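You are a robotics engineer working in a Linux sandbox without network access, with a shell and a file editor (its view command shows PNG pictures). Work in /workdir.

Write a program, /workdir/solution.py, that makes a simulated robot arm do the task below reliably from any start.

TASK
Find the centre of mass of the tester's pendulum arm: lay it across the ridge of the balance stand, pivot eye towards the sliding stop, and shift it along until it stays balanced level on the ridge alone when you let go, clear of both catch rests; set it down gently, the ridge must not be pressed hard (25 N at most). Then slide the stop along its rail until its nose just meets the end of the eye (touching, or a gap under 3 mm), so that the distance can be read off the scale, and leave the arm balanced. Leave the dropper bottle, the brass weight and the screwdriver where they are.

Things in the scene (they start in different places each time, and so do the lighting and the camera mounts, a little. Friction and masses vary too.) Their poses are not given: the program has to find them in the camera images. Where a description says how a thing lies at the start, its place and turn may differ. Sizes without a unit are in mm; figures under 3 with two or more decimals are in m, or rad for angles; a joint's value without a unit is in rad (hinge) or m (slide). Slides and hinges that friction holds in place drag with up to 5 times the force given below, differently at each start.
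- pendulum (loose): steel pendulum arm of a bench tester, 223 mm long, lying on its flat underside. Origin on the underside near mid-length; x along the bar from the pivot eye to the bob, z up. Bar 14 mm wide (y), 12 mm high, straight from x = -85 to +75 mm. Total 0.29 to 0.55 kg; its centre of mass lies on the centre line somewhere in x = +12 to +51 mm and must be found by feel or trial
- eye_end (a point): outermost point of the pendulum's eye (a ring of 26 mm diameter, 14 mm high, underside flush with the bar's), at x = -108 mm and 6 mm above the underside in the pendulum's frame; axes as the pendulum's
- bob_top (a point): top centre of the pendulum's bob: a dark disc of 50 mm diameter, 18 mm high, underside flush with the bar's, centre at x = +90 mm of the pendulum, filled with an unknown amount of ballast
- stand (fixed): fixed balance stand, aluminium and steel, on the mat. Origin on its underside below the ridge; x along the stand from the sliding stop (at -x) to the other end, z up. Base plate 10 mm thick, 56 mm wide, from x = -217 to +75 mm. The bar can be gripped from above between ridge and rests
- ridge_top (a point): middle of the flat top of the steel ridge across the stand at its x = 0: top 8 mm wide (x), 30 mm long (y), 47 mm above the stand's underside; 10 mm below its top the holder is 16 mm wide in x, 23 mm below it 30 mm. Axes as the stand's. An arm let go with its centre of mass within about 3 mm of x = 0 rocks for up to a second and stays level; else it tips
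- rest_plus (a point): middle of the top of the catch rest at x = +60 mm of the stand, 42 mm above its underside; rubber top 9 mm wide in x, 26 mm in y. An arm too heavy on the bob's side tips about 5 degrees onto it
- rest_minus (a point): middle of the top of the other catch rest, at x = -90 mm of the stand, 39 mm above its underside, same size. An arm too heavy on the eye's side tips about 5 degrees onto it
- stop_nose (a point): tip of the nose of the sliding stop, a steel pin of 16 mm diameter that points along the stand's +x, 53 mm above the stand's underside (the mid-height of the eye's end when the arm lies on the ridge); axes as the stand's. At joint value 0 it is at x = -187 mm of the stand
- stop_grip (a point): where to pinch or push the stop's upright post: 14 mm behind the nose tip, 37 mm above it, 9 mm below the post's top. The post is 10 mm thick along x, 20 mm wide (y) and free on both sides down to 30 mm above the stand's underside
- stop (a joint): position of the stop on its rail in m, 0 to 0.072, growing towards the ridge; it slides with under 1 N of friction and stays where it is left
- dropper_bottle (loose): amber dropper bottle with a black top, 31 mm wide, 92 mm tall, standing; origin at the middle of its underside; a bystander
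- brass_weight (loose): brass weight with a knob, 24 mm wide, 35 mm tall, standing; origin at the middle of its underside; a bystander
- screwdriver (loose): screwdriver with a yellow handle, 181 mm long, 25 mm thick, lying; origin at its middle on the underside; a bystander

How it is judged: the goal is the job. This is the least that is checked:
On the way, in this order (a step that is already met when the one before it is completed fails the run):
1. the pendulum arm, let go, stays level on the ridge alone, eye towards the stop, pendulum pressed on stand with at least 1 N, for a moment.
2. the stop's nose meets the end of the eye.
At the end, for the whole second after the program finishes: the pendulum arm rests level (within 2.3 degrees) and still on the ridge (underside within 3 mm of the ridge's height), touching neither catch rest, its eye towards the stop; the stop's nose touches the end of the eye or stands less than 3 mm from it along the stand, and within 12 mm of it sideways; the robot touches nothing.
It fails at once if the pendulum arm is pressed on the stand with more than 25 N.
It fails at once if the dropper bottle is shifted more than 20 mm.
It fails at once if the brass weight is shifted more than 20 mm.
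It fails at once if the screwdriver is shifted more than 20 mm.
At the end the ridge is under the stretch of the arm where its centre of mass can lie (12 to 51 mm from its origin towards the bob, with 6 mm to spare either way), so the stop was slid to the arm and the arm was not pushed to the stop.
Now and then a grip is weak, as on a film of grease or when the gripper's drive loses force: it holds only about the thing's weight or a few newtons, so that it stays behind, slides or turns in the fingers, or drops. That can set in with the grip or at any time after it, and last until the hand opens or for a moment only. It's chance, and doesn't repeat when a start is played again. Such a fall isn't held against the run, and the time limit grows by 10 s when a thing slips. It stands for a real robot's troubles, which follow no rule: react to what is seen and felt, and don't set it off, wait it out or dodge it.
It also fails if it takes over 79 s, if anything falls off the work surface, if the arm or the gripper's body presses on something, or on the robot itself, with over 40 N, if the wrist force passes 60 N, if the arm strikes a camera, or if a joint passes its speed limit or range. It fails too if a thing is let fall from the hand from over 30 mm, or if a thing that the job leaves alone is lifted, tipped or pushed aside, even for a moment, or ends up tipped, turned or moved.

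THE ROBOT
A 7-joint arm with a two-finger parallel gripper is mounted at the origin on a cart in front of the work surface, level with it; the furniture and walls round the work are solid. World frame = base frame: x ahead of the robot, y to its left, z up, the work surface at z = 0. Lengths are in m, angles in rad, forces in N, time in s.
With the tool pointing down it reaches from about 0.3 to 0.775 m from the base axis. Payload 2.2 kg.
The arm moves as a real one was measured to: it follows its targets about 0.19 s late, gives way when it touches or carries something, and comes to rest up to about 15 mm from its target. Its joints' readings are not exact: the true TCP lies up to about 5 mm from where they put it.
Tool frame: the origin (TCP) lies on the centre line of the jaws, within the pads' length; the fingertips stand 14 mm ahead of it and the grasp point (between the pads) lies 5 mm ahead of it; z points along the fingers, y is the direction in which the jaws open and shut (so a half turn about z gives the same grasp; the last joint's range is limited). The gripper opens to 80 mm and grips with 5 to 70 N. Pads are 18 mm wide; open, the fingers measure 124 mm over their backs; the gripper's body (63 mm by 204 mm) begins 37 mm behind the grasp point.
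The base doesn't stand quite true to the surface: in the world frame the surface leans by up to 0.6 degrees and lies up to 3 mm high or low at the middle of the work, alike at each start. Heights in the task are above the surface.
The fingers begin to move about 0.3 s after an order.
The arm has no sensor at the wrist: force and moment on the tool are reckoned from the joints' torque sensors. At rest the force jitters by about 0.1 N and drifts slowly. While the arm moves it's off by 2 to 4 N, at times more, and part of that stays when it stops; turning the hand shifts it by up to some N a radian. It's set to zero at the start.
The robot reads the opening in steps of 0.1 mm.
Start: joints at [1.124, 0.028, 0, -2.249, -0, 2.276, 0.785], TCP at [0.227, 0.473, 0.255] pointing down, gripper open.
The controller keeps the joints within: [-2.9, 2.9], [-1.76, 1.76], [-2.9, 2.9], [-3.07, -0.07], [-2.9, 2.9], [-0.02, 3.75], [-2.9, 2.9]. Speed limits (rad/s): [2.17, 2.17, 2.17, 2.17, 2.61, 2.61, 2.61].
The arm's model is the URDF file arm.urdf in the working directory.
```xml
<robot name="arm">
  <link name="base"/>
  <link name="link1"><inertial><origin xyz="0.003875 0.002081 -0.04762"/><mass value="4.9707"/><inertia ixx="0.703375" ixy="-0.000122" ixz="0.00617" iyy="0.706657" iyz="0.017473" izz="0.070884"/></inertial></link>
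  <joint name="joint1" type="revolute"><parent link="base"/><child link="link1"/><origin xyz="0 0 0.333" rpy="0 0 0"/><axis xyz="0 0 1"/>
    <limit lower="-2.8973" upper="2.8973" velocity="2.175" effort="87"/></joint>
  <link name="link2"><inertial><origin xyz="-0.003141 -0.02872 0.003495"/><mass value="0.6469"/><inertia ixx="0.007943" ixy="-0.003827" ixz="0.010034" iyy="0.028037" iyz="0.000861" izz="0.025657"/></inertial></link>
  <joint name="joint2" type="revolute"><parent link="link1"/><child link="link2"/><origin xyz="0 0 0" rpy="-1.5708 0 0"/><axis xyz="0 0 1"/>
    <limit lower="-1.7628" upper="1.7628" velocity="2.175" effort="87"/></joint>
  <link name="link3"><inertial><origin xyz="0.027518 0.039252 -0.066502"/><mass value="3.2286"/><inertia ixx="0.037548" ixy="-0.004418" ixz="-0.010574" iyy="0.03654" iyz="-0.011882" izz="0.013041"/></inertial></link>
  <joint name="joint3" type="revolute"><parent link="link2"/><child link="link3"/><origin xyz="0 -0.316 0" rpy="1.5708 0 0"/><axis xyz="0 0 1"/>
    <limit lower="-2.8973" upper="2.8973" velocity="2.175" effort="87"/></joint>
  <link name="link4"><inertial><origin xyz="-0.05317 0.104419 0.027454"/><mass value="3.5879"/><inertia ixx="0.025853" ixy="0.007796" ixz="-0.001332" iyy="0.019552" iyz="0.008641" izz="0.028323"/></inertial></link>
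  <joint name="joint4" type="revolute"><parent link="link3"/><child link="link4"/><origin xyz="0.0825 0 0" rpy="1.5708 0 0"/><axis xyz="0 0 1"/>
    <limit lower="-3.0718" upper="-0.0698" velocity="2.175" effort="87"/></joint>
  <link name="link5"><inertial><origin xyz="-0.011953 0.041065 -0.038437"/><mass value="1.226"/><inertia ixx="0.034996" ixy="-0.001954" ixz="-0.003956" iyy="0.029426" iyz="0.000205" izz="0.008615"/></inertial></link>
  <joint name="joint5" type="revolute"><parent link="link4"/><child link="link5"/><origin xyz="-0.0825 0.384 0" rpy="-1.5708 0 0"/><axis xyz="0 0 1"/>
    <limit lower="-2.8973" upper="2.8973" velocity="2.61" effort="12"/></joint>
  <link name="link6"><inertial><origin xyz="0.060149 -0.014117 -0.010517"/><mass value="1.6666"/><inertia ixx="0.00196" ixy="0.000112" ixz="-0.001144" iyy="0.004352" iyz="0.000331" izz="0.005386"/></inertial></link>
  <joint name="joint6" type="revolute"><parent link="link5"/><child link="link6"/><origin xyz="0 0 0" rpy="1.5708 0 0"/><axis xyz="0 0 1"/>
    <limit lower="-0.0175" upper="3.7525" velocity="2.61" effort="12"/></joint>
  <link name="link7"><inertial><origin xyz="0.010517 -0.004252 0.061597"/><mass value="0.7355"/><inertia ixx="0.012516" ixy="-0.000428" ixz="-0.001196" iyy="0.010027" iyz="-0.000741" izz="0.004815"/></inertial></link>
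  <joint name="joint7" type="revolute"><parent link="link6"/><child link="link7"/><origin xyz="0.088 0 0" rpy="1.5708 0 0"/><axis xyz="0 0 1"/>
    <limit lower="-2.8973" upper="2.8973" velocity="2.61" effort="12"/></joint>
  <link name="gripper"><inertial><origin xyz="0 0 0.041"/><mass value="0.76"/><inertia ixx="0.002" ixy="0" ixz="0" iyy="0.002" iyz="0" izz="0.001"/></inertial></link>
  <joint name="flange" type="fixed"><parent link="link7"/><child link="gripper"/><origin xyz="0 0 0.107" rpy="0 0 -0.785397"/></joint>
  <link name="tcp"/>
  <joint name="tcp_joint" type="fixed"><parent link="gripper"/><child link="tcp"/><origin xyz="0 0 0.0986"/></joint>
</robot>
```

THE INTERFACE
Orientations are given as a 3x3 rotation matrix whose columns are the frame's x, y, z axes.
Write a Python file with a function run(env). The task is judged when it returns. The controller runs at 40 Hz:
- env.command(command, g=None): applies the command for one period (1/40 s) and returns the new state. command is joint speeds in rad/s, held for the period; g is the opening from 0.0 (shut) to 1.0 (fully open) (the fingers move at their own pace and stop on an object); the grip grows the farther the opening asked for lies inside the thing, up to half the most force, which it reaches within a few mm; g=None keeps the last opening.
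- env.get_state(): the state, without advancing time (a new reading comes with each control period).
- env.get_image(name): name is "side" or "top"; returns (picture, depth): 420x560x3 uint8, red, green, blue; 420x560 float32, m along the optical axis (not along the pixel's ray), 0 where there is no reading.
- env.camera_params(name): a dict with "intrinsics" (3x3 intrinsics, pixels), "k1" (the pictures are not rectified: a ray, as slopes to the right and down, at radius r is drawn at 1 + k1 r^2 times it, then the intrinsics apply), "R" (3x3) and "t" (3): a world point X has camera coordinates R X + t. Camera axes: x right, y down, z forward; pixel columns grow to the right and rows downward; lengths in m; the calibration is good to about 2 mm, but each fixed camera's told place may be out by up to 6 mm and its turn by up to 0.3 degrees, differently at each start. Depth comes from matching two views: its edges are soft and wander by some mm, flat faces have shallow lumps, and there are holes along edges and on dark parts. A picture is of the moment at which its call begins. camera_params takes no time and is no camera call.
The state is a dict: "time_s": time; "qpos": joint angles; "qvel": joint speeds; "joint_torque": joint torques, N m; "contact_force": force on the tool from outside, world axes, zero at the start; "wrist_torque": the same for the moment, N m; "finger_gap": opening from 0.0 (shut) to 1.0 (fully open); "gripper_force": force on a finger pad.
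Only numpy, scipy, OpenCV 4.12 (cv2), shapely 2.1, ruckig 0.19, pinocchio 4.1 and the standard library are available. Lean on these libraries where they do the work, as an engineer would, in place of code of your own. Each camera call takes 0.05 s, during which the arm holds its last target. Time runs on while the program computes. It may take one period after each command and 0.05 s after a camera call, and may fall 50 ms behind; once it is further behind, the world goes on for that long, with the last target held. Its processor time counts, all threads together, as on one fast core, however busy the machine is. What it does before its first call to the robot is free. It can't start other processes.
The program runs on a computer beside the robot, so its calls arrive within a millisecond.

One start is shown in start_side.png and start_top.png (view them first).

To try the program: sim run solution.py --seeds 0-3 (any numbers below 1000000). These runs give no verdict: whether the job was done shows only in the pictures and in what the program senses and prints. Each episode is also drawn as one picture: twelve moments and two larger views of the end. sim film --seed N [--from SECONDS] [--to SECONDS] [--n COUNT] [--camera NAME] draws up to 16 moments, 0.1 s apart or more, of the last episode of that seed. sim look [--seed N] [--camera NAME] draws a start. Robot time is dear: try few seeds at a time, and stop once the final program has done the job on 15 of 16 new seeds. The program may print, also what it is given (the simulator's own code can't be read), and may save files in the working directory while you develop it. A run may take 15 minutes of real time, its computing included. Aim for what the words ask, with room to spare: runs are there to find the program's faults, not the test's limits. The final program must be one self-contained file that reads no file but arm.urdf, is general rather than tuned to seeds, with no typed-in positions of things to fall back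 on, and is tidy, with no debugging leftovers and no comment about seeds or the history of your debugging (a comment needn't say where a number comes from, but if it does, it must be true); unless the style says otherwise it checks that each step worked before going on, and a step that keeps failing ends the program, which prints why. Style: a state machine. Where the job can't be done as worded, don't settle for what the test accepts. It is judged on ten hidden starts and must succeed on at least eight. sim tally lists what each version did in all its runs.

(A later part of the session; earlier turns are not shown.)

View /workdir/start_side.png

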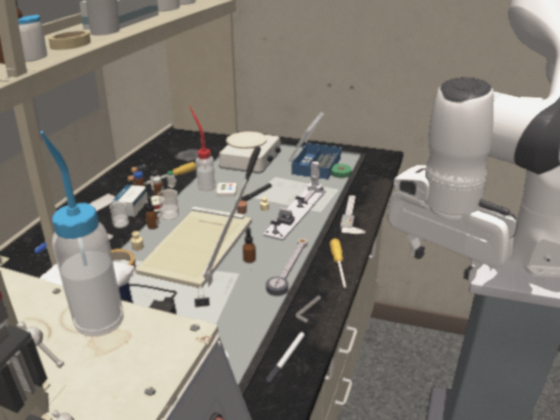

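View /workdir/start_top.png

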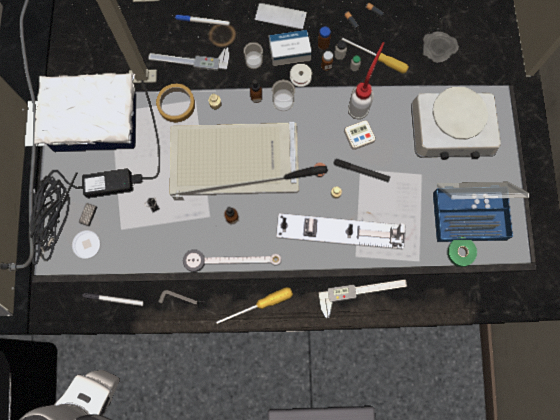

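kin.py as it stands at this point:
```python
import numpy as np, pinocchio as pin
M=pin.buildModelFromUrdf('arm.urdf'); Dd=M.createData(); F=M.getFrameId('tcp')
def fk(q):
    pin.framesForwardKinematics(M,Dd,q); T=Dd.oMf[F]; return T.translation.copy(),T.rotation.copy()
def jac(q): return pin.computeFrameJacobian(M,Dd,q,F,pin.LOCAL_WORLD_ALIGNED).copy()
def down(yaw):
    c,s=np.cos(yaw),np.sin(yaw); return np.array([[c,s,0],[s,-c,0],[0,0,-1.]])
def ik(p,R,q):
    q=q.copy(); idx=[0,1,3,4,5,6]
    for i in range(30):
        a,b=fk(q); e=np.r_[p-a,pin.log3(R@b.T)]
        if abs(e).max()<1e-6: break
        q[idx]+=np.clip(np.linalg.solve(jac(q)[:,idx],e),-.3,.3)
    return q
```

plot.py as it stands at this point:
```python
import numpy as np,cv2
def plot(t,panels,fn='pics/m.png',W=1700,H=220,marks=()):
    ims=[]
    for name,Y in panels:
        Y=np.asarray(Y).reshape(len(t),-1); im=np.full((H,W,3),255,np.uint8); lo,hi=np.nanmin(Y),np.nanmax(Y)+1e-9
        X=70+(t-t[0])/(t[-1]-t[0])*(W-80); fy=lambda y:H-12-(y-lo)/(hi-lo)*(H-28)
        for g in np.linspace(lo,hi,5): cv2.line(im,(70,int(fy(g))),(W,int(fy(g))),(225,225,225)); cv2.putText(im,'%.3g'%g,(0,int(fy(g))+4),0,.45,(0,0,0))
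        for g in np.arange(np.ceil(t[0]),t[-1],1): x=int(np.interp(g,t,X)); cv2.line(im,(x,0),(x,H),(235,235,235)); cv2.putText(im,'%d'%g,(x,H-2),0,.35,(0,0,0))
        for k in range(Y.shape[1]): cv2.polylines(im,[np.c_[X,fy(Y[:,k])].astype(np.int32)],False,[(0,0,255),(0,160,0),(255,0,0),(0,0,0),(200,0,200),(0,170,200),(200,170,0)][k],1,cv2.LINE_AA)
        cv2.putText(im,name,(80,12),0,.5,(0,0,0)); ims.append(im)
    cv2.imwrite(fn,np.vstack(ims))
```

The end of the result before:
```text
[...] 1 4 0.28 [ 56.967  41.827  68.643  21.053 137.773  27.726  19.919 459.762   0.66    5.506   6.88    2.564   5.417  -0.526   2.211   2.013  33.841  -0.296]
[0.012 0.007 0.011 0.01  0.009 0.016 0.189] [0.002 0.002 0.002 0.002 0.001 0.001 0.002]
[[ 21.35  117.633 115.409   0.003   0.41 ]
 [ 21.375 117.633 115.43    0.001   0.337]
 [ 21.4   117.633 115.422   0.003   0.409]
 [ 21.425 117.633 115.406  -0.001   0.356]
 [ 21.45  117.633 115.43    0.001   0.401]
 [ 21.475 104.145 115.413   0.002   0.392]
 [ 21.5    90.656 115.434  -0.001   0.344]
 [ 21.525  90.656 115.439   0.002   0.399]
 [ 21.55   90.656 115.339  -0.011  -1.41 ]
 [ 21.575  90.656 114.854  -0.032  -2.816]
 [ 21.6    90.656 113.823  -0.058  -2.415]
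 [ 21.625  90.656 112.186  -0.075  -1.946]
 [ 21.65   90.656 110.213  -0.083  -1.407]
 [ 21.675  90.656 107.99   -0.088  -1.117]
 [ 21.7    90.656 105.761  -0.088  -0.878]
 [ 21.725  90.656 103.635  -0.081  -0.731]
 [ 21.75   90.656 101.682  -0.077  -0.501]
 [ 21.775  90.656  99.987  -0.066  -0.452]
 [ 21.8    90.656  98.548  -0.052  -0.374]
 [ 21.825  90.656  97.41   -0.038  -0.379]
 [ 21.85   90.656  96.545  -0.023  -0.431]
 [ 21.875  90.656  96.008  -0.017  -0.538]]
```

```bash
cd /workdir; cat > model.py <<'E'
from kin import *
P0=dict(kq=np.array([56,48,60,20,35,27,15.]),kl=310,kr=9,dq=np.array([6,8,5,4.5,3,2,1.5]),dl=23,dr=1,f=np.array([.8,.8,.8,.6,.5,.6,.35]),arm=.1,b=np.zeros(7))
class Sim:
    def __init__(s,q,P=P0,n=4):
        s.q=q.copy();s.v=np.zeros(7);s.qt=q.copy();s.hist=[q.copy()]*6;s.P=P;s.t=0;s.ext=lambda p,v:np.zeros(3);s.n=n;s.fr=np.zeros(7);s.F=np.zeros(3)
    def get_state(s): return dict(time_s=s.t,qpos=s.q+np.random.randn(7)*1e-5,qvel=s.v+np.random.randn(7)*.002,contact_force=s.F,wrist_torque=np.zeros(3),finger_gap=1.,gripper_force=0.)
    def command(s,v,g=None):
        P=s.P;s.qt=s.qt+v/40;s.hist=s.hist[1:]+[s.qt]
        J=jac(s.q);JL=J[:3].T@J[:3];JR=J[3:].T@J[3:];K=np.diag(P['kq'])+P['kl']*JL+P['kr']*JR;D=np.diag(P['dq'])+P['dl']*JL+P['dr']*JR
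        Mm=pin.crba(M,Dd,s.q);Mm=np.triu(Mm)+np.triu(Mm,1).T+P['arm']*np.eye(7);h=.025/s.n;Ai=np.linalg.inv(Mm+h*D)
        for k in range(s.n):
            u=(k+1)/s.n;qt=s.hist[-5]*(1-u)+s.hist[-4]*u
            s.F=s.ext(fk(s.q)[0],J[:3]@s.v)
            v=Ai@(Mm@s.v+h*(K@(qt-s.q)+P['b']+J[:3].T@s.F+s.fr))
            for it in range(4):
                for j in range(7):
                    n=min(max(s.fr[j]-v[j]/(h*Ai[j,j]),-P['f'][j]),P['f'][j]);v=v+h*Ai[:,j]*(n-s.fr[j]);s.fr[j]=n
            s.v=v;s.q=s.q+h*v
        s.t+=.025;return s.get_state()
if __name__=='__main__':
    import pickle;from scipy.optimize import least_squares
    np.set_printoptions(precision=3,suppress=True,linewidth=160)
    L=pickle.load(open('data/e1.pkl','rb'));qt=np.array([a for a,_ in L]);q=np.array([s['qpos'] for _,s in L])
    def mk(x):
        P=dict(P0);P['f']=x[:7];P['b']=x[7:14];P['arm']=x[14];P['dq']=P0['dq']*x[15];P['kl']=310*x[16];return P
    def r(x):
        S=Sim(q[0],mk(x),2);o=[]
        for a in qt:o.append(S.command((a-S.qt)*40)['qpos']*0+S.q)
        return (np.array(o)-q).ravel()*1e3
    x=np.r_[P0['f'],np.ones(7)*.01,.1,1,1];o=least_squares(r,x,diff_step=.03,max_nfev=12,loss='soft_l1');print(o.x,r(x).reshape(-1,7).std(0),o.fun.reshape(-1,7).std(0))
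E
time python model.py
```

```text
[ 0.776  0.97   0.813  0.529  0.5    0.819  0.337  0.059  1.259  0.028 -0.343  0.01   0.063  0.037  0.077  1.216  0.854] [2.303 4.51  0.474 2.825 0.011 4.236 4.717] [0.756 0.966 0.229 1.573 0.011 1.832 1.808]

real	0m59.112s
user	1m1.778s
sys	0m0.118s
```

```bash
cd /workdir; cat > tune.py <<'E'
from model import *
import itertools,sys
from multiprocessing import Pool
np.set_printoptions(precision=2,suppress=True,linewidth=180)
PF=dict(P0);PF.update(f=np.array([.78,.97,.81,.53,.5,.82,.34]),b=np.array([0,1.26,0,-.34,0,.06,.04]),arm=.077,dq=P0['dq']*1.2,kl=265)
FR=np.array([.78,.97,.8,.53,.5,.8,.34])
class Servo:
    def __init__(s,env,kp,ki,rate,ff,e0,lead):
        s.env=env;s.s=env.get_state();s.ref=s.s['qpos'].copy();s.cmd=s.ref.copy();s.h=[s.ref]*4;s.m=s.ref.copy();s.I=np.zeros(7);s.d=np.zeros(7);s.a=(kp,ki,rate,ff,e0,lead);s.log=[]
    def step(s,p,R):
        kp,ki,rate,ff,e0,lead=s.a
        r=ik(p,R,s.ref);v=(r-s.ref)*40;s.ref=r;q=s.s['qpos']
        e=s.m-q
        s.h=s.h[1:]+[r];s.m=s.m+(s.h[0]-s.m)*.35
        J=jac(q);K=np.diag(P0['kq'])+265*J[:3].T@J[:3]+9*J[3:].T@J[3:]
        s.d=np.clip(s.d+v/40/.0004,-1,1)
        E0=e0*np.array([1,1,2,1.5,3,3,6])
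        s.I+=(ki*e+np.linalg.solve(K,rate*FR*np.clip(np.sign(e)*np.maximum(abs(e)/E0-.25,0),-1,1)))/40
        c=r+lead*v+kp*e+s.I+np.linalg.solve(K,ff*FR*s.d)
        s.s=s.env.command((c-s.cmd)*40);s.cmd=c
        a,b=fk(s.s['qpos']);pm,Rm=fk(s.m);s.log.append(np.r_[(a-pm)*1e3,pin.log3(b@Rm.T)*1e3])
def test(a,plot_=False):
  cost=[]
  for fs,w in((1,0),(1.3,4),(.75,4)):
    P=dict(PF);P['f']=PF['f']*fs
    p=np.array([.6,.3,.15]);y=1.4;S=Sim(ik(p,down(y),np.array([.5,.3,0,-2,0,2.3,0])),P,2);S.ext=lambda p,v:np.array([0,0,-w*(S.t>2)]);C=Servo(S,*a);ends=[];slow=[]
    for d,dy,T,W in(([0,0,-.1],0,1,.5),([0,0,-.02],0,1,.5),([0,0,.06],0,.8,.5),([0,-.25,0],.3,1.6,.5),([0,0,-.02],0,1,.5),([0,0,.008],0,.4,.5),([0,.01,0],0,.6,.5),([0,.01,0],0,1,.5),([0,.002,0],0,.5,.5)):
        n=int(T*40)
        for i in range(1,n+1):
            u=i/n;u=u**3*(10-15*u+6*u*u);C.step(p+np.array(d)*u,down(y+dy*u))
        p=p+d;y+=dy
        for i in range(int(W*40)):C.step(p,down(y))
        ends.append(C.log[-1])
    ends=np.array(ends);lg=np.array(C.log)
    cost.append([np.sqrt((ends[:,:3]**2).sum(1).mean()),np.sqrt((ends[:,3:]**2).sum(1).mean()),np.sqrt((lg[-200:,:3]**2).sum(1).mean()),abs(lg[:,:3]).max()])
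    if plot_ and fs==1.3:
        from plot import plot;plot(np.arange(len(lg))/40,[('p',np.clip(lg[:,:3],-3,3)),('r',np.clip(lg[:,3:],-20,20))],H=400)
  return np.mean(cost,0)
if __name__=='__main__':
    G=list(itertools.product([.6,1.2],[1,3,5],[0,2,5],[0,.7],[.0004,.001],[.06]))
    with Pool(4) as p:R=p.map(test,G)
    for i in np.argsort([r[0]+r[2]+r[1]/10 for r in R])[:16]:print(G[i],R[i])
    print([(G[i],R[i]) for i in np.argsort([r[0]+r[2]+r[1]/10 for r in R]) if G[i][3]==0][:2])
E
time OMP_NUM_THREADS=1 python tune.py
```

```text
(1.2, 3, 0, 0, 0.001, 0.06) [ 1.39  2.7   1.78 10.99]
(1.2, 3, 0, 0, 0.0004, 0.06) [ 1.39  2.7   1.78 10.99]
(1.2, 1, 2, 0, 0.0004, 0.06) [ 1.53  3.11  1.61 10.13]
(1.2, 1, 2, 0, 0.001, 0.06) [ 1.58  2.9   1.68 10.28]
(1.2, 1, 0, 0.7, 0.001, 0.06) [1.88 2.72 1.5  9.75]
(1.2, 1, 0, 0.7, 0.0004, 0.06) [1.88 2.72 1.5  9.75]
(1.2, 1, 0, 0, 0.0004, 0.06) [ 1.65  5.51  1.71 10.92]
(1.2, 1, 0, 0, 0.001, 0.06) [ 1.65  5.5   1.71 10.92]
(1.2, 3, 0, 0.7, 0.001, 0.06) [1.84 2.71 1.82 9.59]
(1.2, 3, 0, 0.7, 0.0004, 0.06) [1.84 2.71 1.82 9.6 ]
(1.2, 3, 2, 0, 0.001, 0.06) [ 1.87  4.04  2.   12.49]
(1.2, 3, 2, 0, 0.0004, 0.06) [ 1.96  3.74  1.94 12.46]
(0.6, 1, 0, 0.7, 0.001, 0.06) [ 2.81  5.5   1.63 10.08]
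(0.6, 1, 0, 0.7, 0.0004, 0.06) [ 2.81  5.5   1.63 10.09]
(1.2, 1, 2, 0.7, 0.001, 0.06) [2.34 2.62 2.47 9.81]
(0.6, 1, 2, 0, 0.001, 0.06) [ 2.55  4.44  2.11 12.32]
[((1.2, 3, 0, 0, 0.001, 0.06), array([ 1.39,  2.7 ,  1.78, 10.99])), ((1.2, 3, 0, 0, 0.0004, 0.06), array([ 1.39,  2.7 ,  1.78, 10.99]))]

real	0m14.849s
user	0m52.801s
sys	0m0.083s
```

```bash
cd /workdir; python - <<'E'
s=open('tune.py').read()
s=s.replace("kp,ki,rate,ff,e0,lead):","*a):").replace("s.a=(kp,ki,rate,ff,e0,lead)","s.a=a;s.vm=np.zeros(7);s.v=np.zeros(7)")
a=s.index("        kp,ki,rate,ff,e0,lead=s.a");b=s.index("        s.s=s.env.command")
s=s[:a]+'''        kp,ki,kd,ff,kdm,lead,al,acc=s.a
        r=ik(p,R,s.ref);v=(r-s.ref)*40;s.ref=r;q=s.s['qpos'];qd=s.s['qvel']
        e=s.m-q;ed=s.vm-qd
        J=jac(q);K=np.diag(P0['kq'])+265*J[:3].T@J[:3]+9*J[3:].T@J[3:]
        Mm=pin.crba(M,Dd,q);Mm=np.triu(Mm)+np.triu(Mm,1).T+.08*np.eye(7)
        s.h=s.h[1:]+[r];dm=(s.h[0]-s.m)*al;s.m=s.m+dm;s.vm=dm*40
        s.d=np.clip(s.d+v/40/.0004,-1,1)
        s.I+=ki*e/40
        c=r+lead*v+kp*e+kd*ed+s.I+np.linalg.solve(K,ff*FR*s.d+Mm@(kdm*ed+acc*(v-s.v)*40));s.v=v
'''+s[b:]
s=s[:s.index("if __name__")]+'''
def c(a):
    r=test(a);return r[0]+r[2]+r[1]/10+r[3]/20
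if __name__=='__main__':
    mu=np.array([1,3,.05,.4,3,.06,.35,.3]);sd=np.array([.4,1.5,.04,.3,3,.04,.1,.3])
    with Pool(4) as p:
        for it in range(12):
            G=np.maximum(mu+sd*np.random.randn(48,8),0);G[:,6]=G[:,6].clip(.1,1);R=np.array(p.map(c,G));E=G[np.argsort(R)[:10]];sd=.5*sd+.5*np.sqrt(((E-mu)**2).mean(0));mu=E.mean(0);print(R.min().round(2),mu)
    print(test(mu,True))
'''
open('tune.py','w').write(s)
E
time OMP_NUM_THREADS=1 python tune.py
```

View /workdir/pics/m.png

```text
2.25 [1.41 3.65 0.07 0.52 3.22 0.05 0.34 0.46]
2.15 [1.44 4.34 0.06 0.54 4.71 0.06 0.28 0.37]
1.9 [1.43 4.12 0.05 0.66 4.67 0.08 0.3  0.55]
1.91 [1.42 4.54 0.05 0.72 4.66 0.08 0.31 0.6 ]
1.86 [1.4  5.33 0.06 0.69 5.05 0.09 0.32 0.61]
1.85 [1.31 5.48 0.05 0.69 6.31 0.08 0.28 0.65]
1.79 [1.35 5.78 0.05 0.72 6.35 0.08 0.28 0.71]
1.73 [1.45 6.61 0.06 0.69 6.59 0.08 0.27 0.66]
1.84 [1.3  6.93 0.05 0.67 6.1  0.07 0.27 0.67]
1.72 [1.35 5.98 0.06 0.72 5.57 0.08 0.29 0.67]
1.8 [1.29 5.94 0.05 0.7  5.6  0.09 0.29 0.73]
1.73 [1.25 6.61 0.05 0.69 5.45 0.09 0.3  0.77]
[0.79 1.   0.6  4.98]

real	2m1.468s
user	7m35.958s
sys	0m0.167s
```

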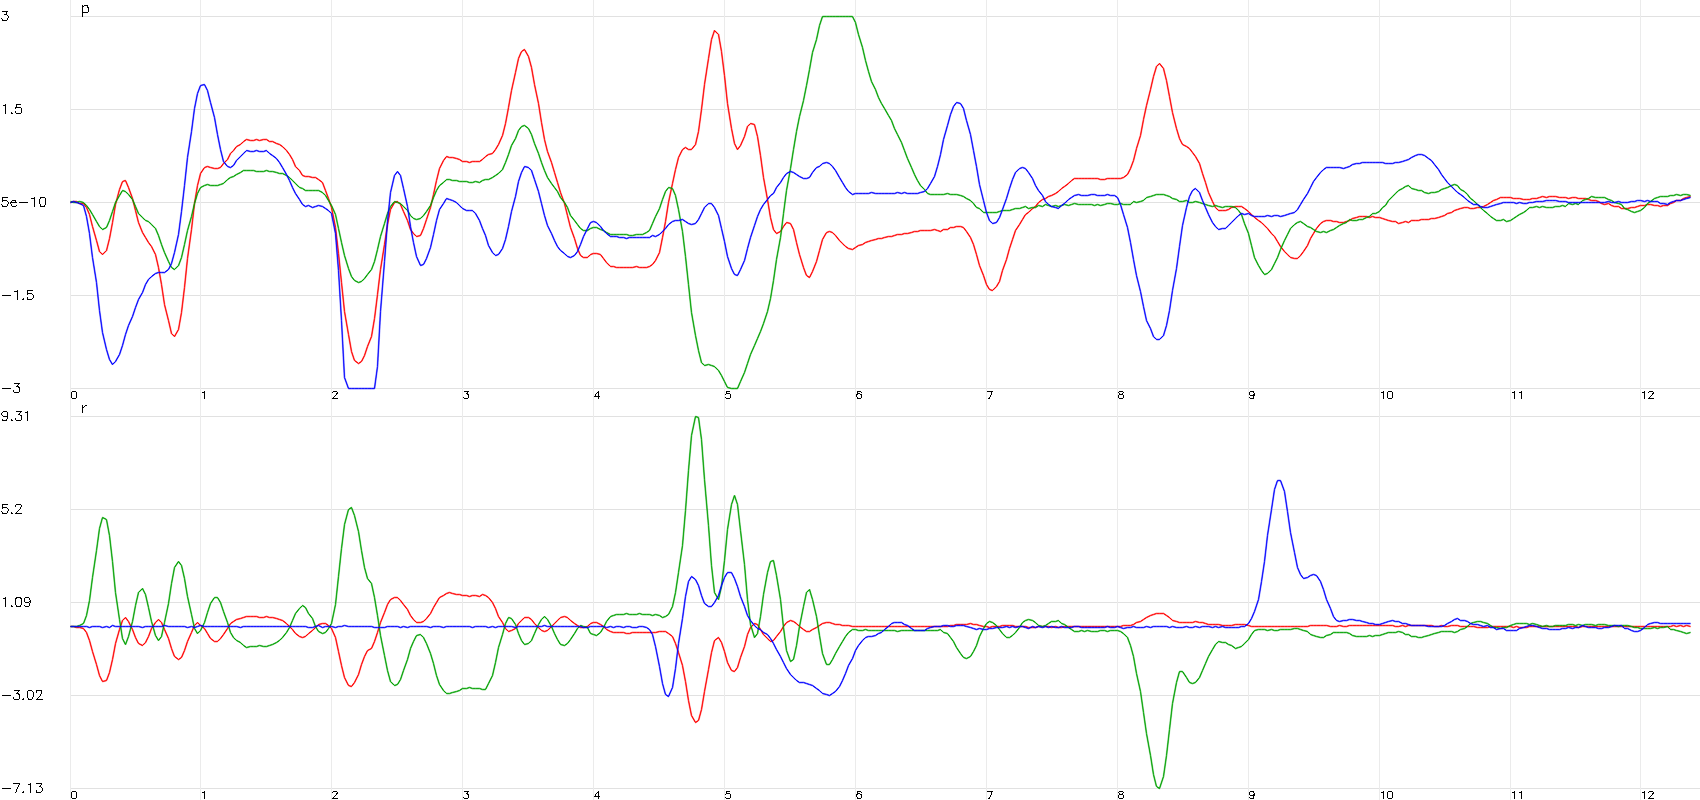

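```bash
cd /workdir; cat > part_vision.py <<'E'
MM = 1e-3

# Pendulum, in its own frame
EYE_END, EYE_X, EYE_HEIGHT = -108 * MM, -95 * MM, 14 * MM
BOB_X, BOB_HEIGHT, BOB_RADIUS, BOB_CAP_RADIUS = 90 * MM, 18 * MM, 25 * MM, 16.5 * MM
BAR_WIDTH, BAR_HEIGHT = 14 * MM, 12 * MM
COM_RANGE = (12 * MM, 51 * MM)

# Stand, in its own frame
PLATE_X, PLATE_WIDTH, PLATE_HEIGHT = (-217 * MM, 75 * MM), 56 * MM, 10 * MM
RIDGE_HEIGHT, RIDGE_WIDTH = 47 * MM, 8 * MM
NOSE_RANGE = (-187 * MM, -115 * MM)
POST_FRONT, POST_BACK, POST_TOP = 9 * MM, 19 * MM, 99 * MM      # front and back: behind the nose tip


class StepFailed(Exception):
    """A step did not do what it should."""


def wrap(angle):
    return (angle + np.pi) % (2 * np.pi) - np.pi


def span(lo, hi, step):
    return np.arange(lo, hi + step / 2, step)


def smooth_step(x, width):
    """0 for x well below zero, 1 for x well above it."""
    return ndtr(x / width)


class Pose:
    """Place, heading and pitch (+x end up) of a thing, as x, y and height above the mat."""

    def __init__(self, origin, yaw, pitch=0.0):
        self.origin, self.yaw, self.pitch = np.array(origin, float), yaw, pitch
        self.R = Rotation.from_euler("ZY", [yaw, -pitch]).as_matrix()

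    def at(self, x, y=0.0, z=0.0):
        return self.origin + np.stack(np.broadcast_arrays(x, y, z), -1) @ self.R.T

    def local(self, points):
        return (points - self.origin) @ self.R


class Camera:
    """The top camera. Its points are given as x, y and height above the mat."""

    def __init__(self, env):
        self.env = env
        p = env.camera_params("top")
        self.K, self.k1, self.R, self.t = (np.asarray(p[k]) for k in ("intrinsics", "k1", "R", "t"))
        self.rays = None
        self.mat = None

    def look(self, frames):
        colours, depths = zip(*(self.env.get_image("top") for _ in range(frames)))
        colour = sum(c.astype(np.float32) for c in colours) / frames
        count = sum(d > 0 for d in depths)
        depth = sum(depths) / np.maximum(count, 1)
        if self.rays is None:
            self.rays = self.pixel_rays(depth.shape)
        points = (self.rays * depth[..., None] - self.t @ self.R).astype(np.float32)
        if self.mat is None:
            self.mat = self.fit_mat(points[count > 0], colour[count > 0].mean(1))
        points[..., 2] -= self.mat_level(points)
        points[count == 0, 2] = 0.0
        return View(self, colour, points)

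    def pixel_rays(self, shape):
        rows, cols = np.indices(shape)
        drawn = np.dstack([cols - self.K[0, 2], rows - self.K[1, 2]]) / np.diag(self.K)[:2]
        slope = drawn
        for _ in range(6):
            slope = drawn / (1 + self.k1 * (slope[..., :1] ** 2 + slope[..., 1:] ** 2))
        return np.dstack([slope, np.ones(shape)]) @ self.R

    @staticmethod
    def fit_mat(points, grey):
        """Plane z = a x + b y + c through the light, low points within reach."""
        low = (np.hypot(points[:, 0], points[:, 1]) < REACH + 0.1) & (abs(points[:, 2]) < 0.025)
        points = points[low & (grey > 0.6 * np.median(grey[low & (grey > grey[low].mean())]))]
        basis = np.c_[points[:, :2], np.ones(len(points))]
        plane = np.array([0, 0, np.median(points[:, 2])])
        for band in (8, 5, 4, 3, 3):
            near = abs(points[:, 2] - basis @ plane) < band * MM
            plane = np.linalg.lstsq(basis[near], points[near, 2], rcond=None)[0]
        return plane

    def mat_level(self, points):
        return points[..., 0] * self.mat[0] + points[..., 1] * self.mat[1] + self.mat[2]

    def project(self, points):
        world = np.array(points, float)
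        world[..., 2] += self.mat_level(world)
        seen = world @ self.R.T + self.t
        slope = seen[..., :2] / seen[..., 2:]
        slope = slope * (1 + self.k1 * (slope ** 2).sum(-1, keepdims=True))
        return slope * np.diag(self.K)[:2] + self.K[:2, 2]

    def on_ray(self, point, height):
        """The point at a given height that is seen in the same pixel as this one."""
        eye = -self.t @ self.R
        eye[2] -= self.mat_level(eye)
        return eye + (point - eye) * (height - eye[2]) / (point[2] - eye[2])


class View:
    """One averaged picture, with the point that each pixel shows."""

    def __init__(self, camera, colour, points):
        self.camera, self.points = camera, points
        self.height = np.ascontiguousarray(points[..., 2])
        self.grey = colour @ np.full(3, 1 / 3, np.float32)
        self.yellow = colour @ np.array([0.5, 0.5, -1], np.float32)

    def sample(self, image, points):
        """Values of an image where a two-dimensional array of points is seen."""
        pixels = self.camera.project(points).astype(np.float32)
        return cv2.remap(image, pixels, None, cv2.INTER_CUBIC, borderMode=cv2.BORDER_REPLICATE)

    def patch(self, image, pose, xs, ys, z):
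        """An image resampled on a grid in the plane z of a pose; rows run along its x."""
        return self.sample(image, pose.at(xs[:, None], ys[None, :], z))

    def match(self, image, pose, centre, pattern, size, search):
        """Where pattern(x, y), of half-size `size`, fits best near `centre` of a pose, and how well."""
        step = 0.5 * MM
        offsets = [span(-s, s, step) for s in size]
        template = pattern(offsets[0][:, None], offsets[1][None, :]).astype(np.float32)
        xs, ys = (c + span(-s - r, s + r, step) for c, s, r in zip(centre, size, search))
        score = cv2.matchTemplate(self.patch(image, pose, xs, ys, centre[2]), template, cv2.TM_CCOEFF_NORMED)
        i, j = np.unravel_index(score.argmax(), score.shape)
        shift = np.array([peak(score[:, j]), peak(score[i])]) * step - search
        return pose.at(centre[0] + shift[0], centre[1] + shift[1], centre[2]), score[i, j]


def peak(values):
    """Index of the largest value, to a fraction of a step."""
    i = int(np.argmax(values))
    if i in (0, len(values) - 1):
        return float(i)
    before, top, after = values[i - 1:i + 2]
    return i + 0.5 * (before - after) / min(before - 2 * top + after, -1e-12)


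# ---------------------------------------------------------------- finding the things

REACH = 0.775
GRID = 4 * MM
BLUR = 1.8 * MM         # softness of edges in the picture
WORLD = Pose([0, 0, 0], 0.0)


def stand_templates():
    """Height maps of the stand about its middle, with masks, for every heading."""
    offsets = span(-40 * GRID, 40 * GRID, GRID)
    grid = np.stack(np.broadcast_arrays(offsets[:, None], offsets[None, :], 0.0), -1)
    templates = []
    for yaw in np.radians(np.arange(0, 360, 4)):
        local = Pose([0, 0, 0], yaw).local(grid)
        x, y = local[..., 0] + np.mean(PLATE_X), abs(local[..., 1])

        def block(x0, x1, half_width):
            return smooth_step(x - x0, GRID) * smooth_step(x1 - x, GRID) * smooth_step(half_width - y, GRID)

        height = (PLATE_HEIGHT * block(*PLATE_X, PLATE_WIDTH / 2) + 0.03 * block(-0.012, 0.012, 0.018)
                  + 0.03 * block(0.055, 0.065, 0.013) + 0.03 * block(-0.095, -0.085, 0.013)
                  + 0.008 * block(-0.2, -0.11, 0.007) + 0.025 * block(-0.212, -0.187, 0.015))
        mask = (x > PLATE_X[0] - 0.01) & (x < PLATE_X[1] + 0.01) & (y < PLATE_WIDTH / 2 + 0.012)
        templates.append((yaw, height.astype(np.float32), mask.astype(np.float32)))
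    return templates


def find_stand(view, templates):
    """The stand's pose: roughly from the heights, then from the plate's edges and the ridge's top."""
    xs, ys = span(0.2, REACH + 0.16, GRID), span(-0.6, 0.6, GRID)
    heights = np.clip(view.patch(view.height, WORLD, xs, ys, 0.015), 0, RIDGE_HEIGHT)
    fits = []
    for yaw, model, mask in templates:
        energy = (model * model * mask).sum()
        misfit = (cv2.matchTemplate(heights * heights, mask, cv2.TM_CCORR)
                  - 2 * cv2.matchTemplate(heights, model * mask, cv2.TM_CCORR)) / energy + 1
        i, j = np.unravel_index(misfit.argmin(), misfit.shape)
        fits.append((misfit[i, j], yaw, xs[i + len(mask) // 2], ys[j + len(mask) // 2]))
    misfit, yaw, x, y = min(fits)
    if misfit > 0.4:
        raise StepFailed("the stand is not in sight")
    stand = Pose(Pose([x, y, 0], yaw).at(-np.mean(PLATE_X)), yaw)

    for search in (9 * MM, 3 * MM):
        xs, ys = span(-0.17, 0.068, 2 * MM), span(-search, search, 0.5 * MM)
        edges = []
        for side in (1, -1):
            across = view.patch(view.grey, stand, xs, side * (PLATE_WIDTH / 2 + ys), PLATE_HEIGHT)
            fall = -np.gradient(cv2.blur(across, (3, 5)), axis=1)
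            offsets = side * (ys[0] + 0.5 * MM * np.array([peak(row) for row in fall]))
            edges.append(theilslopes(offsets, xs, method="joint")[:2])
        slope, shift = np.mean(edges, 0)
        stand = Pose(stand.at(0.0, shift), stand.yaw + slope)

    def ridge(x, y):
        return smooth_step(RIDGE_WIDTH / 2 - abs(x), BLUR) + 0 * y

    top, score = view.match(view.grey, stand, (0, 0, RIDGE_HEIGHT), ridge, (8 * MM, 10 * MM), (7 * MM, 0))
    if score < 0.6:
        raise StepFailed("the ridge is not where the stand should have it")
    return Pose([top[0], top[1], 0], wrap(stand.yaw))


def bob_pattern(x, y):
    """A light cap in a dark ring."""
    r = np.hypot(x, y)
    return smooth_step(BOB_CAP_RADIUS - r, BLUR) + 0.5 * smooth_step(r - BOB_RADIUS, BLUR)


def eye_pattern(x, y):
    """A brass bush."""
    return smooth_step(7 * MM - np.hypot(x, y), BLUR)


def top_height(view, point, radius):
    """Median height of what is seen round a point."""
    offsets = span(-radius, radius, 2 * MM)
    return float(np.median(view.patch(view.height, Pose(point, 0.0), offsets, offsets, 0.0)))


def find_pendulum(view):
    """The pendulum's pose, wherever it lies face up: a bob with a bar that leads to a brass bush."""
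    step = 2 * MM
    xs, ys = span(0.25, REACH + 0.1, step), span(-0.6, 0.6, step)
    offsets = span(-11 * step, 11 * step, step)
    score = cv2.matchTemplate(view.patch(view.grey, WORLD, xs, ys, RIDGE_HEIGHT),
                              bob_pattern(offsets[:, None], offsets[None, :]).astype(np.float32),
                              cv2.TM_CCOEFF_NORMED)
    turns = np.radians(np.arange(0, 360, 0.75))
    outwards = np.stack([np.cos(turns), np.sin(turns), 0 * turns], -1)[:, None]
    sideways = 15 * MM * np.cross([0, 0, 1], outwards)
    best = (0.0, None, None)
    for i, j in np.argwhere((score > 0.6) & (score == cv2.dilate(score, np.ones((15, 15))))):
        bob = np.array([xs[i + 11], ys[j + 11], RIDGE_HEIGHT])
        height = top_height(view, bob, 10 * MM)
        if not BOB_HEIGHT / 2 < height < 0.2:
            continue
        bob = view.camera.on_ray(bob, height)
        bar = bob + outwards * span(0.035, 0.165, 5 * MM)[:, None]
        centre, left, right = (view.sample(view.height, bar + side * sideways) for side in (0, 1, -1))
        raised = np.clip((centre - np.maximum(left, right)) / (BAR_HEIGHT / 2), 0, 1).mean(1)
        brass = view.sample(view.yellow, bob + outwards * span(0.17, 0.195, 2 * MM)[:, None])
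        brass = maximum_filter1d(np.clip(np.ptp(brass, axis=1) / 25, 0, 1), 5, mode="wrap")
        merit = score[i, j] * uniform_filter1d(raised, 3, mode="wrap") * brass
        if merit.max() > best[0]:
            best = (merit.max(), bob, turns[merit.argmax()] + np.pi)
    merit, bob, yaw = best
    if merit < 0.3:
        raise StepFailed("the pendulum is not in sight")

    bob, _ = view.match(view.grey, Pose(bob, yaw), (0, 0, 0), bob_pattern, (21 * MM, 21 * MM), (4 * MM, 4 * MM))
    eye, score = view.match(view.yellow, Pose(bob, yaw), (EYE_X - BOB_X, 0, 0), eye_pattern,
                            (11 * MM, 11 * MM), (14 * MM, 10 * MM))
    return merit,score,bob,eye,top_height(view,eye,8*MM)
E
cat > head.py <<'E'
import cv2
import numpy as np
import pinocchio as pin
from scipy.ndimage import maximum_filter1d, uniform_filter1d
from scipy.spatial.transform import Rotation
from scipy.special import ndtr
from scipy.stats import theilslopes

E
cat > t1.py <<'E'
exec(open('head.py').read()+open('part_vision.py').read())
import pickle,glob,time
np.set_printoptions(precision=4,suppress=True,linewidth=180)
class E:
    def __init__(s,d): s.d=d;s.i=0
    def camera_params(s,n): return s.d[n+'_p']
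    def get_image(s,n): s.i+=1; return s.d[n][s.i%4]
T=stand_templates();out=[]
for f in sorted(glob.glob('data/cap*')):
    t0=time.process_time();c=Camera(E(pickle.load(open(f,'rb'))));v=c.look(4);t1=time.process_time()
    s=find_stand(v,T);t2=time.process_time();m,sc,b,e,he=find_pendulum(v);t3=time.process_time()
    hb=b[2];b=c.on_ray(b,.018);e=c.on_ray(e,.012)
    print(c.mat,s.origin,round(s.yaw,3),np.array([m,sc,hb,he,np.linalg.norm((b-e)[:2])]),np.diff([t0,t1,t2,t3]).round(2))
    xs=span(-.23,.085,.00025);ys=span(-.035,.035,.00025)
    a=v.patch(v.grey,s,xs,ys,.01).T[::-1].copy()
    for y in(-.028,.028):a[int((.035-y)/.00025),::6]=0
    for x in(-.217,.075,.06,-.09,0):a[::6,int((x+.23)/.00025)]=0
    a2=v.patch(v.grey,s,span(-.23,-.16,.00025),ys,.099).T[::-1].copy();a3=v.patch(v.grey,s,span(-.23,-.16,.00025),ys,.055).T[::-1].copy()
    a2[::6,int((-.196+.23)/.00025)]=0;a3[::6,int((-.187+.23)/.00025)]=255
    out.append(np.hstack([a,a2,a3]))
cv2.imwrite('pics/m.png',np.vstack(out).clip(0,255).astype(np.uint8))
E
python t1.py
```

View /workdir/pics/m.png

```text
[0.0043 0.008  0.0017] [0.6037 0.0517 0.    ] 1.493 [0.8921 0.7016 0.0192 0.0111 0.1852] [0.12 0.19 0.07]
[-0.0017  0.0107  0.0052] [0.6445 0.1067 0.    ] 1.705 [0.8399 0.7791 0.0187 0.0112 0.1843] [0.09 0.21 0.06]
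[-0.0021  0.0034  0.0102] [0.6234 0.0724 0.    ] 1.597 [0.8774 0.7683 0.02   0.0114 0.1848] [0.06 0.16 0.06]
[-0.0032  0.0072  0.0057] [0.6466 0.1216 0.    ] 1.422 [0.869  0.7612 0.0201 0.0114 0.1853] [0.08 0.16 0.04]
[0.001  0.0101 0.0044] [0.6006 0.0848 0.    ] 1.448 [0.8536 0.7241 0.022  0.0122 0.1851] [0.08 0.21 0.06]
[-0.0005  0.0075  0.0028] [0.6312 0.0148 0.    ] 1.504 [0.8944 0.7232 0.0181 0.0078 0.1846] [0.08 0.17 0.05]
[-0.0047  0.0074  0.0005] [0.5846 0.0312 0.    ] 1.44 [0.8886 0.7658 0.0188 0.0125 0.1854] [0.07 0.2  0.06]
[-0.0004  0.0037  0.004 ] [0.6351 0.0103 0.    ] 1.538 [0.8865 0.7778 0.0171 0.0106 0.1856] [0.06 0.2  0.06]
```

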